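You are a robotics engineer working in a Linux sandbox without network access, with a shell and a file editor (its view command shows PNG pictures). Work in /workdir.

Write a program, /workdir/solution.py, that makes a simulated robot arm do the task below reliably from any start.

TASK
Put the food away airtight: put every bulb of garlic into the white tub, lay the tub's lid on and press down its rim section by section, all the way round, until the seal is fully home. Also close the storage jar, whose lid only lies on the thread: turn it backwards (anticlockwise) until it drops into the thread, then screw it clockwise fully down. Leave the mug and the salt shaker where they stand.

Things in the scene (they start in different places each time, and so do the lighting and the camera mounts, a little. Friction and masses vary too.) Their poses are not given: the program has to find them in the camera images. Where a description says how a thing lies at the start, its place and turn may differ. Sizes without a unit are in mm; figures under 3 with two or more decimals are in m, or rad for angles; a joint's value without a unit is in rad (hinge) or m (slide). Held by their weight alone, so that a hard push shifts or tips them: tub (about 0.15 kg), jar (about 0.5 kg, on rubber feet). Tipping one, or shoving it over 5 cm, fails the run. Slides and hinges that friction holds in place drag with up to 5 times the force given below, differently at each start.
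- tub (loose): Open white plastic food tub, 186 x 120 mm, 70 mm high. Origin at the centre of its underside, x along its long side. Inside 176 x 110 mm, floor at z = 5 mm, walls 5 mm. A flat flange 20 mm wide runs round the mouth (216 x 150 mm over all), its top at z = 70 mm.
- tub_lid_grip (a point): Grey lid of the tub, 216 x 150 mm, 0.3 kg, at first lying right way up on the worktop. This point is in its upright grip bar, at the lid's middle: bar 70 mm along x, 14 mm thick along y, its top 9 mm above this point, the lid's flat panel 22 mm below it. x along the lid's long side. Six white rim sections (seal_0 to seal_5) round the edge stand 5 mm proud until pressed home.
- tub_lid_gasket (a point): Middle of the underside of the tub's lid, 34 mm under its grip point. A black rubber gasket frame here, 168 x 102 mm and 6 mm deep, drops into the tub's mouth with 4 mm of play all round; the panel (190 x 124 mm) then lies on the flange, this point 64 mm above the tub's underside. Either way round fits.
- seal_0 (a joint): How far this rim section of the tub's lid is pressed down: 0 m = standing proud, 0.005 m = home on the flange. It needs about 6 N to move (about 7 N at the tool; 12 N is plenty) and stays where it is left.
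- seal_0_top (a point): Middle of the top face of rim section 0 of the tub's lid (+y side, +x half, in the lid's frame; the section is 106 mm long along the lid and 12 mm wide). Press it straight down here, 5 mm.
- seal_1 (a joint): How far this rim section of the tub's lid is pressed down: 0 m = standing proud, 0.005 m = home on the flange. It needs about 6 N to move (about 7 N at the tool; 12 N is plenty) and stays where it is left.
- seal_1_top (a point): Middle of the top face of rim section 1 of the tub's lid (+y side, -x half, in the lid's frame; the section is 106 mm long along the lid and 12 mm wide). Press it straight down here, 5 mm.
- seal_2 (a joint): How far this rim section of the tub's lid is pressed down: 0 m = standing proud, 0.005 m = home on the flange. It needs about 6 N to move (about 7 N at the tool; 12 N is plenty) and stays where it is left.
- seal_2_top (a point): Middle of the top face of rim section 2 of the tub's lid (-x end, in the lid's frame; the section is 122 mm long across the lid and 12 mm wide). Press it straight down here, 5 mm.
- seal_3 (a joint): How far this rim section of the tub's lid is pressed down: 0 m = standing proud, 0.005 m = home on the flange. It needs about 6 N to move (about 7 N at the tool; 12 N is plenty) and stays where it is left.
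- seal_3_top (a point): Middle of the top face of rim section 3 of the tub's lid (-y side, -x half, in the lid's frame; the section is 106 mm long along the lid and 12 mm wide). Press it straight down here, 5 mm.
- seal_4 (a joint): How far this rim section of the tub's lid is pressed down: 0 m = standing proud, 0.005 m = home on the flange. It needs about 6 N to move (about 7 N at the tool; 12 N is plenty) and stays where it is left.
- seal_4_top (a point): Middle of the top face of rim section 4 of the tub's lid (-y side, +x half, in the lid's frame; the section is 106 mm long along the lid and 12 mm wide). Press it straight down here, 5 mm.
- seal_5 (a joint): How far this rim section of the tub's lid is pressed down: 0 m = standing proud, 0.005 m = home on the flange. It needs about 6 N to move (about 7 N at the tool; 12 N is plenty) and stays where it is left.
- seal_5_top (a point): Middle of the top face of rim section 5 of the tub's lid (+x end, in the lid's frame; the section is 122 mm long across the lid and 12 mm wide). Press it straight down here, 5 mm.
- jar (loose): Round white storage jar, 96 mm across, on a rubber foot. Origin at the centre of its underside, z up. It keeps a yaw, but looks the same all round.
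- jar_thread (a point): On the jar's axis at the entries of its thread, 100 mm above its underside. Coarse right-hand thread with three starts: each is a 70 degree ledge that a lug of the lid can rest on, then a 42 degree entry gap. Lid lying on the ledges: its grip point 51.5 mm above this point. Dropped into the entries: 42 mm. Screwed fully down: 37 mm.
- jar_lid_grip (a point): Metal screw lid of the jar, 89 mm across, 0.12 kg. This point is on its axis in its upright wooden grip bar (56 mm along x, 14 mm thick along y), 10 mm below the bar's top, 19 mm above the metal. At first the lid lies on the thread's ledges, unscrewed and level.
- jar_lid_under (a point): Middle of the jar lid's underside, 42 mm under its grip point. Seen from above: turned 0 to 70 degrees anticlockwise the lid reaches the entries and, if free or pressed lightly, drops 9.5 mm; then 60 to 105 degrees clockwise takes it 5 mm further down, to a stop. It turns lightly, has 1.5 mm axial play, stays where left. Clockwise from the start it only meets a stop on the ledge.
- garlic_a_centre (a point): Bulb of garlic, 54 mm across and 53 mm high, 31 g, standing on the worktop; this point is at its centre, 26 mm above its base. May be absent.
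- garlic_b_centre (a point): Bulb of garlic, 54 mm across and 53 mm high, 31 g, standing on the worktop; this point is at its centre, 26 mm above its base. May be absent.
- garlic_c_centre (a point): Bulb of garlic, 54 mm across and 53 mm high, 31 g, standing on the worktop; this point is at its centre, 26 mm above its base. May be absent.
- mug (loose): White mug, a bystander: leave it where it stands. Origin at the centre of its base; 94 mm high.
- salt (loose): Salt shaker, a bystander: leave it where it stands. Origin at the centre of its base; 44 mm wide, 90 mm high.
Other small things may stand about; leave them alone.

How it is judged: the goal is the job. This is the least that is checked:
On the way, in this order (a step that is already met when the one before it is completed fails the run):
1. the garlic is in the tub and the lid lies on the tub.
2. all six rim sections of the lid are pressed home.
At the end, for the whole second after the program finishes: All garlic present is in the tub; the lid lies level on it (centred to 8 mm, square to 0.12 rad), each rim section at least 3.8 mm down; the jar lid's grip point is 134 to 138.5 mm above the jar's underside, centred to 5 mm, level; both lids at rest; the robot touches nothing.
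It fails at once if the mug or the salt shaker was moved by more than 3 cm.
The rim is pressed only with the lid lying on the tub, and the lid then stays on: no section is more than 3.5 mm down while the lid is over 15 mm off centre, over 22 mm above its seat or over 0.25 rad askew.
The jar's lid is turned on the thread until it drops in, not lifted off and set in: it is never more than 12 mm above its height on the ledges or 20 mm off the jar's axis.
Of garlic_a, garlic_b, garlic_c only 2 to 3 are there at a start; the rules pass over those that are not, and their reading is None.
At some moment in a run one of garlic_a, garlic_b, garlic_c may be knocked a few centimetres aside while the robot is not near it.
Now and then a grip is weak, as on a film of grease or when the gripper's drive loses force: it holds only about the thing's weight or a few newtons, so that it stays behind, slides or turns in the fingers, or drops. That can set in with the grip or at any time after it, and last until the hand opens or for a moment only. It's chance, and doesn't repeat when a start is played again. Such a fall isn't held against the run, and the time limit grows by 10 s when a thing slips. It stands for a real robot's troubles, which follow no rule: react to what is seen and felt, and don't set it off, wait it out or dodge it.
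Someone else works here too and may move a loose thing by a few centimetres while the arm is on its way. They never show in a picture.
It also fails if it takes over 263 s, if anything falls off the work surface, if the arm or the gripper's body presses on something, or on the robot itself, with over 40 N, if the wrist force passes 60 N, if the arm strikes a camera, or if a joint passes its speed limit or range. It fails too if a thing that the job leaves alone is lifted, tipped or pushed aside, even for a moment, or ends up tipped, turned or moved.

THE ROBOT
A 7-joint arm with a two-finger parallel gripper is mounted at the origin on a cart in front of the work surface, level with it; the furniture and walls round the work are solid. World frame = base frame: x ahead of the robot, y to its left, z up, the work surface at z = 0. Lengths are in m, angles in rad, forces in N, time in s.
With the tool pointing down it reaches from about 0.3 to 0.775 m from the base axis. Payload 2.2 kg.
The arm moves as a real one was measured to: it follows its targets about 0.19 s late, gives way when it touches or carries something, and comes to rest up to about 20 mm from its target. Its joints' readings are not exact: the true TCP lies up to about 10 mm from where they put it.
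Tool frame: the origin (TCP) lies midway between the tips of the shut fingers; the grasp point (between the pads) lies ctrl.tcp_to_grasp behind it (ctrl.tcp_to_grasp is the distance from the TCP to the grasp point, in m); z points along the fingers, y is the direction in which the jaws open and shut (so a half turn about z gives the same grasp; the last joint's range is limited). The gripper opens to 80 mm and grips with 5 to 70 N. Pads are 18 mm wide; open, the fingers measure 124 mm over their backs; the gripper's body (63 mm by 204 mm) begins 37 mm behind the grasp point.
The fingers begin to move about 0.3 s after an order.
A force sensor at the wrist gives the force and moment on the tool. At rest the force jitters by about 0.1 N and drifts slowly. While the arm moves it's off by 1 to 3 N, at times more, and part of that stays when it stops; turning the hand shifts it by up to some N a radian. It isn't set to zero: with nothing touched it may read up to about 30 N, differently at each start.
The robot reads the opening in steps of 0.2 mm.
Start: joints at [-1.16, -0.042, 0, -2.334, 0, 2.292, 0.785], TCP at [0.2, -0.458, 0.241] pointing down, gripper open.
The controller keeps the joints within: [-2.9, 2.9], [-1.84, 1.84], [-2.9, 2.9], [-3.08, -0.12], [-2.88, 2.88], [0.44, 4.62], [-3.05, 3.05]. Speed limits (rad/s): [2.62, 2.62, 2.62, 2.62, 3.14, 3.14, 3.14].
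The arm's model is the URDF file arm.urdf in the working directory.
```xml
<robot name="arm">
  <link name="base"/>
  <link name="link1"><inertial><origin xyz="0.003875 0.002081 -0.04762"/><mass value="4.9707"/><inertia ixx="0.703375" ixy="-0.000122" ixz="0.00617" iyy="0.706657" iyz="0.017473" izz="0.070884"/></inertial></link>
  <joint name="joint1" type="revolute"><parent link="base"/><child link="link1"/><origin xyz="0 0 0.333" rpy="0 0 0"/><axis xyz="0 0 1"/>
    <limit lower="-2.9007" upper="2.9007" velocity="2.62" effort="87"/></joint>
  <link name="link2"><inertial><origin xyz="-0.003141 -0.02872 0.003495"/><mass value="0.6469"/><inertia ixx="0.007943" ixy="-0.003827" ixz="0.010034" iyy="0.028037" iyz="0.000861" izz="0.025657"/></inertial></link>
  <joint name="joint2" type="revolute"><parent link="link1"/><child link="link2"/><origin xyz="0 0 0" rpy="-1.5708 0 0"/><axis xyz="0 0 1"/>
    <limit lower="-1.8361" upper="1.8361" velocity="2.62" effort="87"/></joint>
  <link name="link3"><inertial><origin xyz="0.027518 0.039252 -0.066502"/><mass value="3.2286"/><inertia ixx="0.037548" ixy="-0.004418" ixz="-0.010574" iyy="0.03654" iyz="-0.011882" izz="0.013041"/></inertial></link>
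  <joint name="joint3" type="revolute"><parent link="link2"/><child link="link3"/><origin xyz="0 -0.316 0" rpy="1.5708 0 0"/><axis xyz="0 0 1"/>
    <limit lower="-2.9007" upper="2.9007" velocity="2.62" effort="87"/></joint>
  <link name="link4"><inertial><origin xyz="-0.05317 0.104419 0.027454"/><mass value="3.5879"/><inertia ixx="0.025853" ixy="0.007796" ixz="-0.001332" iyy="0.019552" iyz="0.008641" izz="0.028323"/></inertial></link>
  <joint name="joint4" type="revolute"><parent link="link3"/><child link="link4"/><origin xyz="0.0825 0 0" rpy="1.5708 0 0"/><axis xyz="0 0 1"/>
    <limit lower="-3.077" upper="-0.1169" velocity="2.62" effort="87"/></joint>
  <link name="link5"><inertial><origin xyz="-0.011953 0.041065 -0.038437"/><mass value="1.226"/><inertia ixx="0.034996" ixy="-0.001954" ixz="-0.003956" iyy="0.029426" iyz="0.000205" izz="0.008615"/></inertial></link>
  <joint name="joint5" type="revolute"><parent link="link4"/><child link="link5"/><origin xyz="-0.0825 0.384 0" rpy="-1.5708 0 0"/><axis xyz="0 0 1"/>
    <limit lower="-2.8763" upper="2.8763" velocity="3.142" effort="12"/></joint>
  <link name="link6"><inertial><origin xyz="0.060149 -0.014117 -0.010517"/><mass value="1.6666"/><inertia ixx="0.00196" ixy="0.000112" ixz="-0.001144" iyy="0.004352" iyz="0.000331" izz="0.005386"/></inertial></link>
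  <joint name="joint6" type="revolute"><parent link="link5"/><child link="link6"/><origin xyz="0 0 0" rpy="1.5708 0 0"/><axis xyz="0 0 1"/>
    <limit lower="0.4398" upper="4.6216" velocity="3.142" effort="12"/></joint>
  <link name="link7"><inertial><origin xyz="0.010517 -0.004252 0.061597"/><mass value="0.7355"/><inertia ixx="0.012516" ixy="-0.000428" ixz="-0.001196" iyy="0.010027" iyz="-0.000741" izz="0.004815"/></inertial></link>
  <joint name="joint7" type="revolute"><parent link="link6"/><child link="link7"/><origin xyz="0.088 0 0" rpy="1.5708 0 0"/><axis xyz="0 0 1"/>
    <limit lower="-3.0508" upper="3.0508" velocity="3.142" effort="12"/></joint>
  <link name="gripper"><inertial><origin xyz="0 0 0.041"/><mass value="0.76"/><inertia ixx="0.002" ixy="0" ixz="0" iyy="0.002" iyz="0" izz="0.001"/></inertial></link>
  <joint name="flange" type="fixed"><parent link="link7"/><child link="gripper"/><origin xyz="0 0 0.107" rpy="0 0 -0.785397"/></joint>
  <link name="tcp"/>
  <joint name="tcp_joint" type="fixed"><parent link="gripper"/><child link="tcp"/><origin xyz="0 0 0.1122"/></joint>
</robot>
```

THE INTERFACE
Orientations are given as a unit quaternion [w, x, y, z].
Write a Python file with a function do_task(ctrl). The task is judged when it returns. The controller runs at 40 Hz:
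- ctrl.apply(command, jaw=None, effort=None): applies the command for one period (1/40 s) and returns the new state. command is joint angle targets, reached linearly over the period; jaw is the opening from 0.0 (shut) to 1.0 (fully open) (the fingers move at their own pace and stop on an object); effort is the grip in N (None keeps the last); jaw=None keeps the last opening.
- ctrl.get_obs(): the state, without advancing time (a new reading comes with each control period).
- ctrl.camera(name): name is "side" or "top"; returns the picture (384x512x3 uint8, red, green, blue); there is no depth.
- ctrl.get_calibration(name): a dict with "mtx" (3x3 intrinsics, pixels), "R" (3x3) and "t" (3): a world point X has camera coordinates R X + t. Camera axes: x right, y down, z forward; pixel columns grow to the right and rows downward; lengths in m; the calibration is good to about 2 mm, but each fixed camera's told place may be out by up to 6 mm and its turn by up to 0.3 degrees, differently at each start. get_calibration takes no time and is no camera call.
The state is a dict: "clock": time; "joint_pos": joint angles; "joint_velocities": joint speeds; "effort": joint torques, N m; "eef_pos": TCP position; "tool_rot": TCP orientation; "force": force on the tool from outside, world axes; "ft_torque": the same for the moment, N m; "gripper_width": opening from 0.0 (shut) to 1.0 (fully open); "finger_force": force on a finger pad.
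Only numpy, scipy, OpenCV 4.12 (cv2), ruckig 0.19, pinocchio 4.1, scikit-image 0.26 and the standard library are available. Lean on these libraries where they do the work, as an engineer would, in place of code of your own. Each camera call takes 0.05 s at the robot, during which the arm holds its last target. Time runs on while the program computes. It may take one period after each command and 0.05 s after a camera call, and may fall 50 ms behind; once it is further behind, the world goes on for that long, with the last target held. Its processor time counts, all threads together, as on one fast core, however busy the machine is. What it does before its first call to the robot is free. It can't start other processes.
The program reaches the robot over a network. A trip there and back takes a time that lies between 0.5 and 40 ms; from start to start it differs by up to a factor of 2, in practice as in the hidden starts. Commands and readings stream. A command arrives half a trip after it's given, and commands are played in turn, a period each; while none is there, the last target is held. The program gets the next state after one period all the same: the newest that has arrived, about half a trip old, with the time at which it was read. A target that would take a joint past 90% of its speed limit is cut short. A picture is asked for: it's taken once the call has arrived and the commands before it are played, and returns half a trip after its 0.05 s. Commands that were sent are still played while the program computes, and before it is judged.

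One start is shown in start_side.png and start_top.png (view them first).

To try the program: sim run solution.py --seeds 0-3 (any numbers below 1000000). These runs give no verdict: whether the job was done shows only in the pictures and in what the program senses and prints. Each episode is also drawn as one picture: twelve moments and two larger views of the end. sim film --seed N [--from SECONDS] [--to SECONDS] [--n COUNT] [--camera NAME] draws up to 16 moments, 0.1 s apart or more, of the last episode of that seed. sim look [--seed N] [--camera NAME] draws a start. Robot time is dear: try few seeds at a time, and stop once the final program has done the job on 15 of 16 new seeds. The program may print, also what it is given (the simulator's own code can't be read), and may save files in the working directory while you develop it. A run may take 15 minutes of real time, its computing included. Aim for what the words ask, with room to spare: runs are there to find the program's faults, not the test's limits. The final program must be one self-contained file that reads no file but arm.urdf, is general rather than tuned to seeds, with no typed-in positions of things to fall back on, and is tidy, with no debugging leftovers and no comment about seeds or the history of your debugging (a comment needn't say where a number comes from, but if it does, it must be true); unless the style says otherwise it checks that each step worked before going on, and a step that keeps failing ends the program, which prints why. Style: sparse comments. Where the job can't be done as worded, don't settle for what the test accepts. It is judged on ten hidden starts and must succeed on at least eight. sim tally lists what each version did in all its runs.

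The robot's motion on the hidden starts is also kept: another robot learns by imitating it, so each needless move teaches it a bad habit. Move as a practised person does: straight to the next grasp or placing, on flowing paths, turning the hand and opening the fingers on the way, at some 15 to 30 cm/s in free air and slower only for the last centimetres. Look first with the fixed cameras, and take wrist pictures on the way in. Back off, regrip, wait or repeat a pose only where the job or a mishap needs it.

View /workdir/start_side.png

View /workdir/start_top.png

```bash
cd /workdir; ls -la; sim --help; cat arm.urdf | head -5; nproc; python -V; which python sim
```

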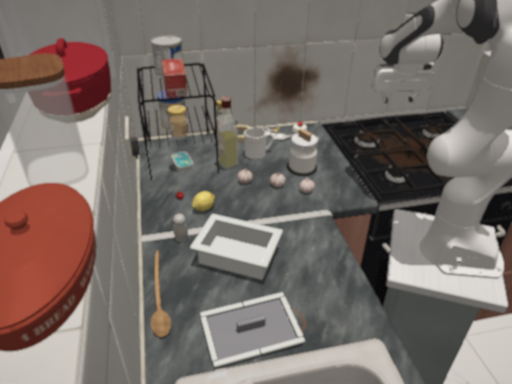

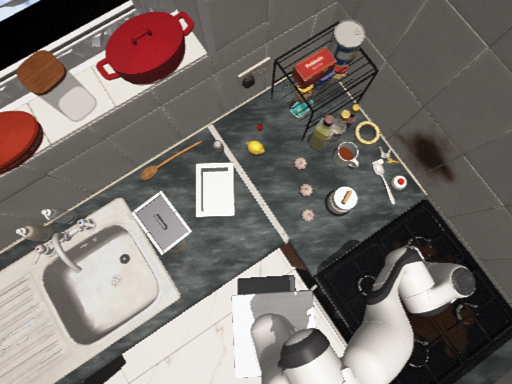

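```text
total 572
drwxr-xr-x  3 agent agent   4096 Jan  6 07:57 .
drwxr-xr-x 23 root  root    4096 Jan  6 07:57 ..
-rw-r--r--  1 agent agent   3568 Jan  1  1970 arm.urdf
drwxr-xr-x  2 agent agent   4096 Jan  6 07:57 pics
-rw-r--r--  1 agent agent 222127 Jan  1  1970 start_side.png
-rw-r--r--  1 agent agent 343495 Jan  1  1970 start_top.png
usage: sim [-h] {run,look,film,tally} ...

positional arguments:
  {run,look,film,tally}

options:
  -h, --help            show this help message and exit
<robot name="arm">
  <link name="base"/>
  <link name="link1"><inertial><origin xyz="0.003875 0.002081 -0.04762"/><mass value="4.9707"/><inertia ixx="0.703375" ixy="-0.000122" ixz="0.00617" iyy="0.706657" iyz="0.017473" izz="0.070884"/></inertial></link>
  <joint name="joint1" type="revolute"><parent link="base"/><child link="link1"/><origin xyz="0 0 0.333" rpy="0 0 0"/><axis xyz="0 0 1"/>
    <limit lower="-2.9007" upper="2.9007" velocity="2.62" effort="87"/></joint>
4
Python 3.13.15
/bin/python
/bin/sim
```

```bash
cd /workdir; for c in run look film tally; do sim $c --help; done; ls pics; sim tally; python -c "
import matplotlib; print(matplotlib.__version__)"; pip list 2>/dev/null
```

```text
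usage: sim run [-h] [--seeds SEEDS] [--film] program

positional arguments:
  program

options:
  -h, --help     show this help message and exit
  --seeds SEEDS
  --film
usage: sim look [-h] [--seed SEED] [--camera CAMERA]

options:
  -h, --help       show this help message and exit
  --seed SEED
  --camera CAMERA
usage: sim film [-h] [--seed SEED] [--from START] [--to STOP] [--n N]
                [--camera CAMERA]

options:
  -h, --help       show this help message and exit
  --seed SEED
  --from START
  --to STOP
  --n N
  --camera CAMERA
usage: sim tally [-h] [program]

positional arguments:
  program

options:
  -h, --help  show this help message and exit
no runs yet
Traceback (most recent call last):
  File "<string>", line 2, in <module>
    import matplotlib; print(matplotlib.__version__)
    ^^^^^^^^^^^^^^^^^
ModuleNotFoundError: No module named 'matplotlib'
```

```bash
cd /workdir; for s in 0 1 2 3; do sim look --seed $s; done; ls -la pics; python -c "
import cv2
im=cv2.imread('pics/'+__import__('os').listdir('pics')[0]);print(im.shape)"
```

```text
picture: /workdir/pics/look_1.png
picture: /workdir/pics/look_2.png
picture: /workdir/pics/look_3.png
picture: /workdir/pics/look_4.png
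total 880
drwxr-xr-x 2 agent agent   4096 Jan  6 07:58 .
drwxr-xr-x 3 agent agent   4096 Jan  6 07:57 ..
-rw-r--r-- 1 agent agent 219469 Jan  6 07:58 look_1.png
-rw-r--r-- 1 agent agent 218585 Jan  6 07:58 look_2.png
-rw-r--r-- 1 agent agent 226101 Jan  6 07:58 look_3.png
-rw-r--r-- 1 agent agent 219071 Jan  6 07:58 look_4.png
(384, 512, 3)
```

```bash
cd /workdir; mkdir -p data; cat > cap.py <<'E'
import numpy as np, pickle, os, time
def do_task(ctrl):
    d={'obs':ctrl.get_obs(),'g':ctrl.tcp_to_grasp}
    for n in ('side','top'):
        d[n]=[ctrl.camera(n) for _ in range(3)]
        d['cal_'+n]=ctrl.get_calibration(n)
    k=len(os.listdir('data'))
    pickle.dump(d,open(f'data/s{k:02d}.pkl','wb'))
    print(k,d['obs'],d['g'],d['cal_side'],d['cal_top'],[a for a in dir(ctrl) if not a.startswith('_')])
E
time sim run cap.py --seeds 0-1; ls data pics
```

```text
seed 0: ran (1.82 s)
  peaks (forces smoothed over 0.04 s; joint_speed as a share of its limit): {'wrist_N': 0.04, 'joint_speed': 0.0}
  printed:
    1 {'clock': 0.0, 'joint_pos': array([-1.16010267e+00, -4.04981141e-02,  1.04758612e-04, -2.33436906e+00,
           -3.75612585e-08,  2.29247855e+00,  7.85404772e-01]), 'joint_velocities': array([-2.50633363e-03, -1.28484959e-03, -2.15685489e-03,  2.35077132e-05,
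            1.14132780e-03,  3.78501621e-03,  2.68076077e-04]), 'effort': array([-4.46038514e-02, -2.69377615e+01, -2.03353842e-02,  2.08024609e+01,
            4.60559454e-01,  2.30690899e+00,  5.15201693e-02]), 'eef_pos': array([ 0.19960497, -0.45825129,  0.24052505]), 'tool_rot': array([-3.79744404e-04,  8.36460874e-01, -5.48026205e-01, -5.83514992e-04]), 'force': array([  3.18853295,   6.18659196, -10.36625583]), 'ft_torque': array([ 0.18802855, -0.00732683,  0.05212225]), 'finger_force': 0.0, 'gripper_width': 0.9988819875776397} 0.0088 {'mtx': array([[443.17086129,   0.        , 256.83279402],
           [  0.        , 443.17086129, 191.02931422],
           [  0.        ,   0.        ,   1.        ]]), 'R': array([[-0.95508249, -0.29611884, -0.0114483 ],
           [-0.16552226,  0.56511224, -0.80823916],
           [ 0.24580441, -0.77004012, -0.58874307]]), 't': array([0.53500168, 0.16712458, 1.27982394])} {'mtx': array([[349.59137499,   0.        , 255.79533741],
           [  0.        , 349.59137499, 185.4993929 ],
           [  0.        ,   0.        ,   1.        ]]), 'R': array([[ 0.00257199, -0.99999376,  0.00242364],
           [-0.98070555, -0.00299613, -0.19546775],
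           [ 0.19547379, -0.00187414, -0.98070713]]), 't': array([0.05157427, 0.58227419, 1.31340829])} ['Unreachable', 'apply', 'camera', 'get_calibration', 'get_obs', 'tcp_to_grasp']
seed 1: ran (1.72 s)
  peaks (forces smoothed over 0.04 s; joint_speed as a share of its limit): {'wrist_N': 0.04, 'joint_speed': 0.0}
  printed:
    0 {'clock': 0.0, 'joint_pos': array([-1.16009963e+00, -4.04953267e-02,  1.00516903e-04, -2.33437209e+00,
            8.21638769e-07,  2.29248660e+00,  7.85398760e-01]), 'joint_velocities': array([-0.00213756, -0.0003483 ,  0.00265447,  0.00220514,  0.00145788,
            0.00187081,  0.00099056]), 'effort': array([-3.83204425e-02, -2.68910070e+01,  2.14122295e-03,  2.08581169e+01,
            5.02207796e-01,  2.32486601e+00,  5.07881191e-02]), 'eef_pos': array([ 0.19960463, -0.45825172,  0.24052306]), 'tool_rot': array([-3.79476963e-04,  8.36462039e-01, -5.48024429e-01, -5.82357157e-04]), 'force': array([ 0.93737392, -5.85634029, -2.67195905]), 'ft_torque': array([ 0.01426717, -0.00555614,  0.00567457]), 'finger_force': 0.0, 'gripper_width': 0.9988819875776397} 0.0088 {'mtx': array([[443.17086129,   0.        , 256.83279402],
           [  0.        , 443.17086129, 191.02931422],
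           [  0.        ,   0.        ,   1.        ]]), 'R': array([[-0.96028539, -0.27895148, -0.00616798],
           [-0.16323518,  0.57958766, -0.79839365],
           [ 0.22628797, -0.76567892, -0.60210426]]), 't': array([0.53184562, 0.16111336, 1.30538726])} {'mtx': array([[349.59137499,   0.        , 255.79533741],
           [  0.        , 349.59137499, 185.4993929 ],
           [  0.        ,   0.        ,   1.        ]]), 'R': array([[-0.01903998, -0.9998128 ,  0.00344202],
           [-0.98502152,  0.01816799, -0.17147166],
           [ 0.17137703, -0.00665528, -0.98518304]]), 't': array([0.04624907, 0.54801782, 1.32306949])} ['Unreachable', 'apply', 'camera', 'get_calibration', 'get_obs', 'tcp_to_grasp']
2 run
data:
s00.pkl
s01.pkl

pics:
look_1.png
look_2.png
look_3.png
look_4.png

real	0m6.284s
user	0m0.025s
sys	0m0.011s
```

```bash
cd /workdir; mv data/s00.pkl data/x; mv data/s01.pkl data/s00.pkl; mv data/x data/s01.pkl; cat > cap.py <<'E'
import numpy as np, pickle, os, time
def do_task(ctrl):
    d={'obs':ctrl.get_obs(),'g':ctrl.tcp_to_grasp}
    for n in ('side','top'):
        d[n]=[ctrl.camera(n) for _ in range(2)]
        d['cal_'+n]=ctrl.get_calibration(n)
    k='%08d'%(abs(d['cal_top']['t'][0])*1e8)
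    pickle.dump(d,open(f'data/t{k}.pkl','wb'))
    print(k)
E
sim run cap.py --seeds 2-19 > cap.log; python - <<'E'
import re,os
t=open('/workdir/cap.log').read()
for s,k in re.findall(r'seed (\d+):.*?printed:\s+(\d+)',t,re.S):
    os.rename(f'/workdir/data/t{k}.pkl',f'/workdir/data/s{int(s):02d}.pkl')
E
ls data; cat > mont.py <<'E'
import pickle,cv2,numpy as np,glob
fs=sorted(glob.glob('data/s*.pkl'))
for n,(x0,x1,y0,y1) in (('top',(100,420,80,300)),('side',(120,400,100,384))):
    ims=[]
    for f in fs:
        d=pickle.load(open(f,'rb')); im=d[n][0][y0:y1,x0:x1,::-1].copy()
        cv2.putText(im,f[6:8],(2,14),0,.5,(0,255,255),1); ims.append(im)
    cv2.imwrite(f'm_{n}.png',np.vstack([np.hstack(ims[i:i+5]) for i in range(0,20,5)]))
E
python mont.py
```

View /workdir/m_top.png

View /workdir/m_side.png

```text
s00.pkl
s01.pkl
s02.pkl
s03.pkl
s04.pkl
s05.pkl
s06.pkl
s07.pkl
s08.pkl
s09.pkl
s10.pkl
s11.pkl
s12.pkl
s13.pkl
s14.pkl
s15.pkl
s16.pkl
s17.pkl
s18.pkl
s19.pkl
```

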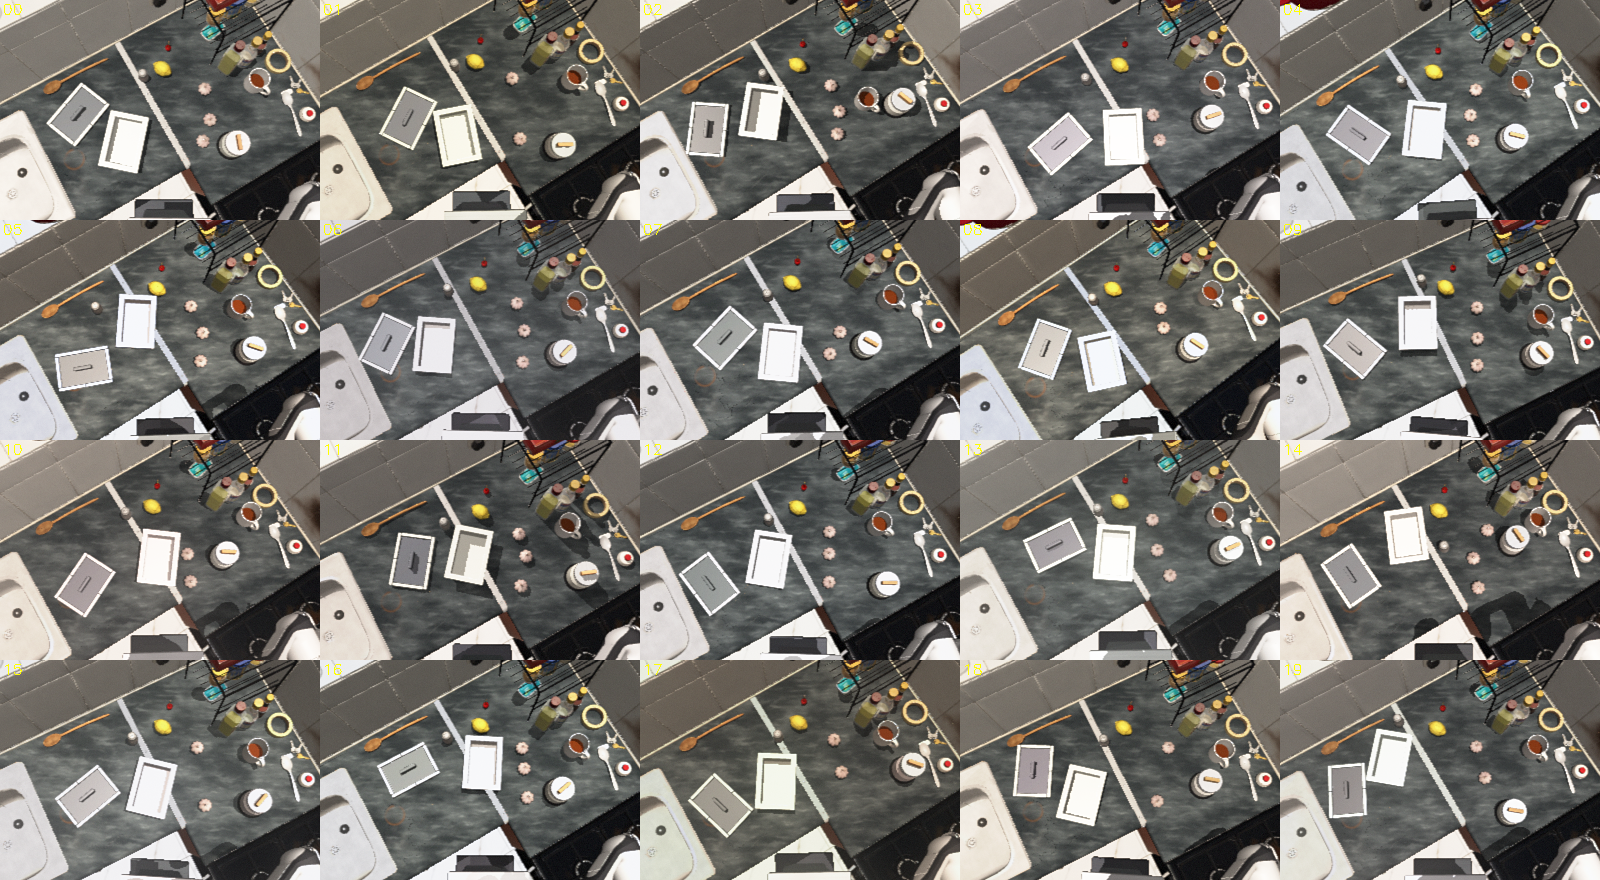

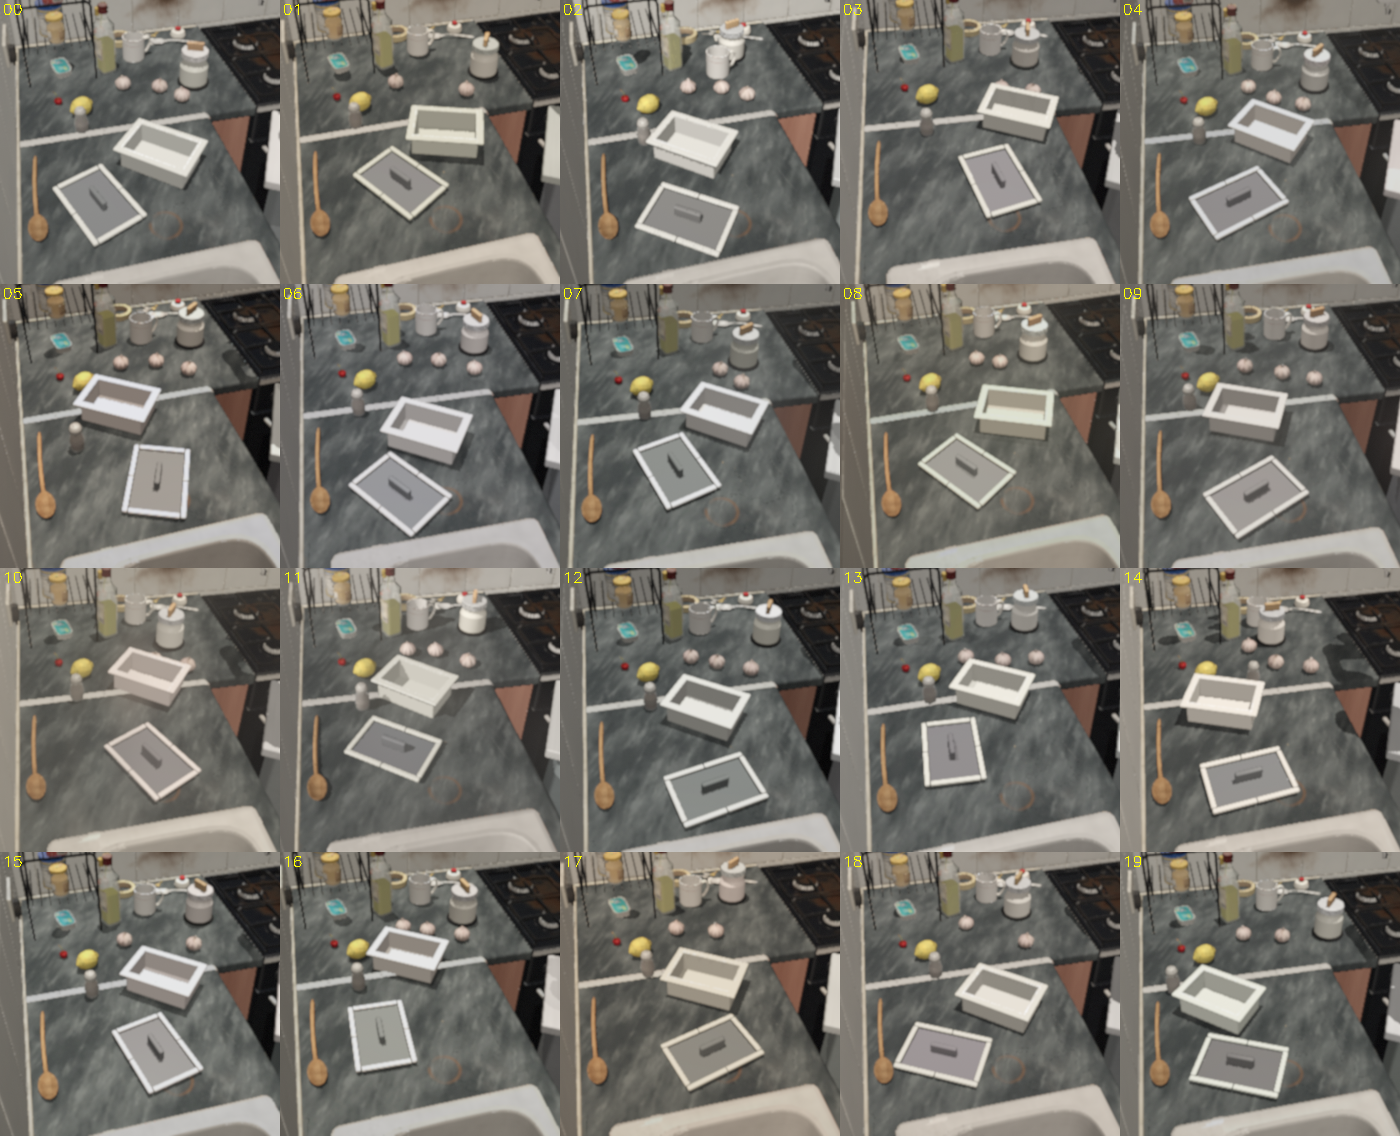

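```bash
cd /workdir; cat > dev.py <<'E'
import pickle,cv2,numpy as np,glob
def load(i): return pickle.load(open(f'data/s{i:02d}.pkl','rb'))
def proj(cal,X):
    p=(np.asarray(X,float)@cal['R'].T+cal['t'])@cal['mtx'].T
    return p[...,:2]/p[...,2:]
def rect(im,cal,z,x0=0.15,x1=0.95,y0=-0.55,y1=0.6,res=0.001):
    xs=np.arange(x1,x0,-res); ys=np.arange(y1,y0,-res)
    X,Y=np.meshgrid(xs,ys,indexing='ij')
    p=proj(cal,np.stack([X,Y,np.full_like(X,z)],-1)).astype(np.float32)
    return cv2.remap(im,p[...,0],p[...,1],cv2.INTER_CUBIC)
E
python - <<'E'
from dev import *
d=load(2)
r=rect(d['top'][0],d['cal_top'],0)[...,::-1].copy()
for x in np.arange(.2,.95,.1):
    cv2.line(r,(0,int((.95-x)*1000)),(1150,int((.95-x)*1000)),(0,255,0),1); cv2.putText(r,'%.1f'%x,(0,int((.95-x)*1000)),0,.5,(0,255,255))
for y in np.arange(-.5,.6,.1):
    cv2.line(r,(int((.6-y)*1000),0),(int((.6-y)*1000),800),(0,255,0),1); cv2.putText(r,'%.1f'%y,(int((.6-y)*1000),12),0,.5,(0,255,255))
cv2.imwrite('a.png',r)
d=load(0)
a=cv2.resize(d['top'][0][110:270,130:400,::-1],None,fx=5,fy=5,interpolation=cv2.INTER_CUBIC)
b=cv2.resize(d['side'][0][110:360,110:380,::-1],None,fx=5,fy=5,interpolation=cv2.INTER_CUBIC)
cv2.imwrite('b.png',a);cv2.imwrite('c.png',b)
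for i in range(6):
    d=load(i)
    print([np.round(-d['cal_'+n]['R'].T@d['cal_'+n]['t'],3) for n in ('top','side')], [np.std(d[n][0].astype(float)-d[n][1])/1.414 for n in ('top','side')])
E
```

View /workdir/a.png

View /workdir/b.png

View /workdir/c.png

```text
[array([0.314, 0.056, 1.402]), array([0.224, 1.049, 0.895])] [np.float64(1.5793671612975941), np.float64(0.4774118379782146)]
[array([0.314, 0.045, 1.397]), array([0.242, 1.054, 0.918])] [np.float64(1.6373878679289153), np.float64(0.48959797694939194)]
[array([0.3  , 0.038, 1.426]), array([0.247, 1.049, 0.913])] [np.float64(1.6209669813415064), np.float64(0.46930156313441096)]
[array([0.315, 0.037, 1.421]), array([0.224, 1.047, 0.91 ])] [np.float64(1.585611623171963), np.float64(0.4946337249995597)]
[array([0.316, 0.043, 1.394]), array([0.231, 1.056, 0.918])] [np.float64(1.6604963299676505), np.float64(0.47622949153006766)]
[array([0.291, 0.043, 1.424]), array([0.253, 1.044, 0.904])] [np.float64(1.64825445125043), np.float64(0.5305549892824083)]
```

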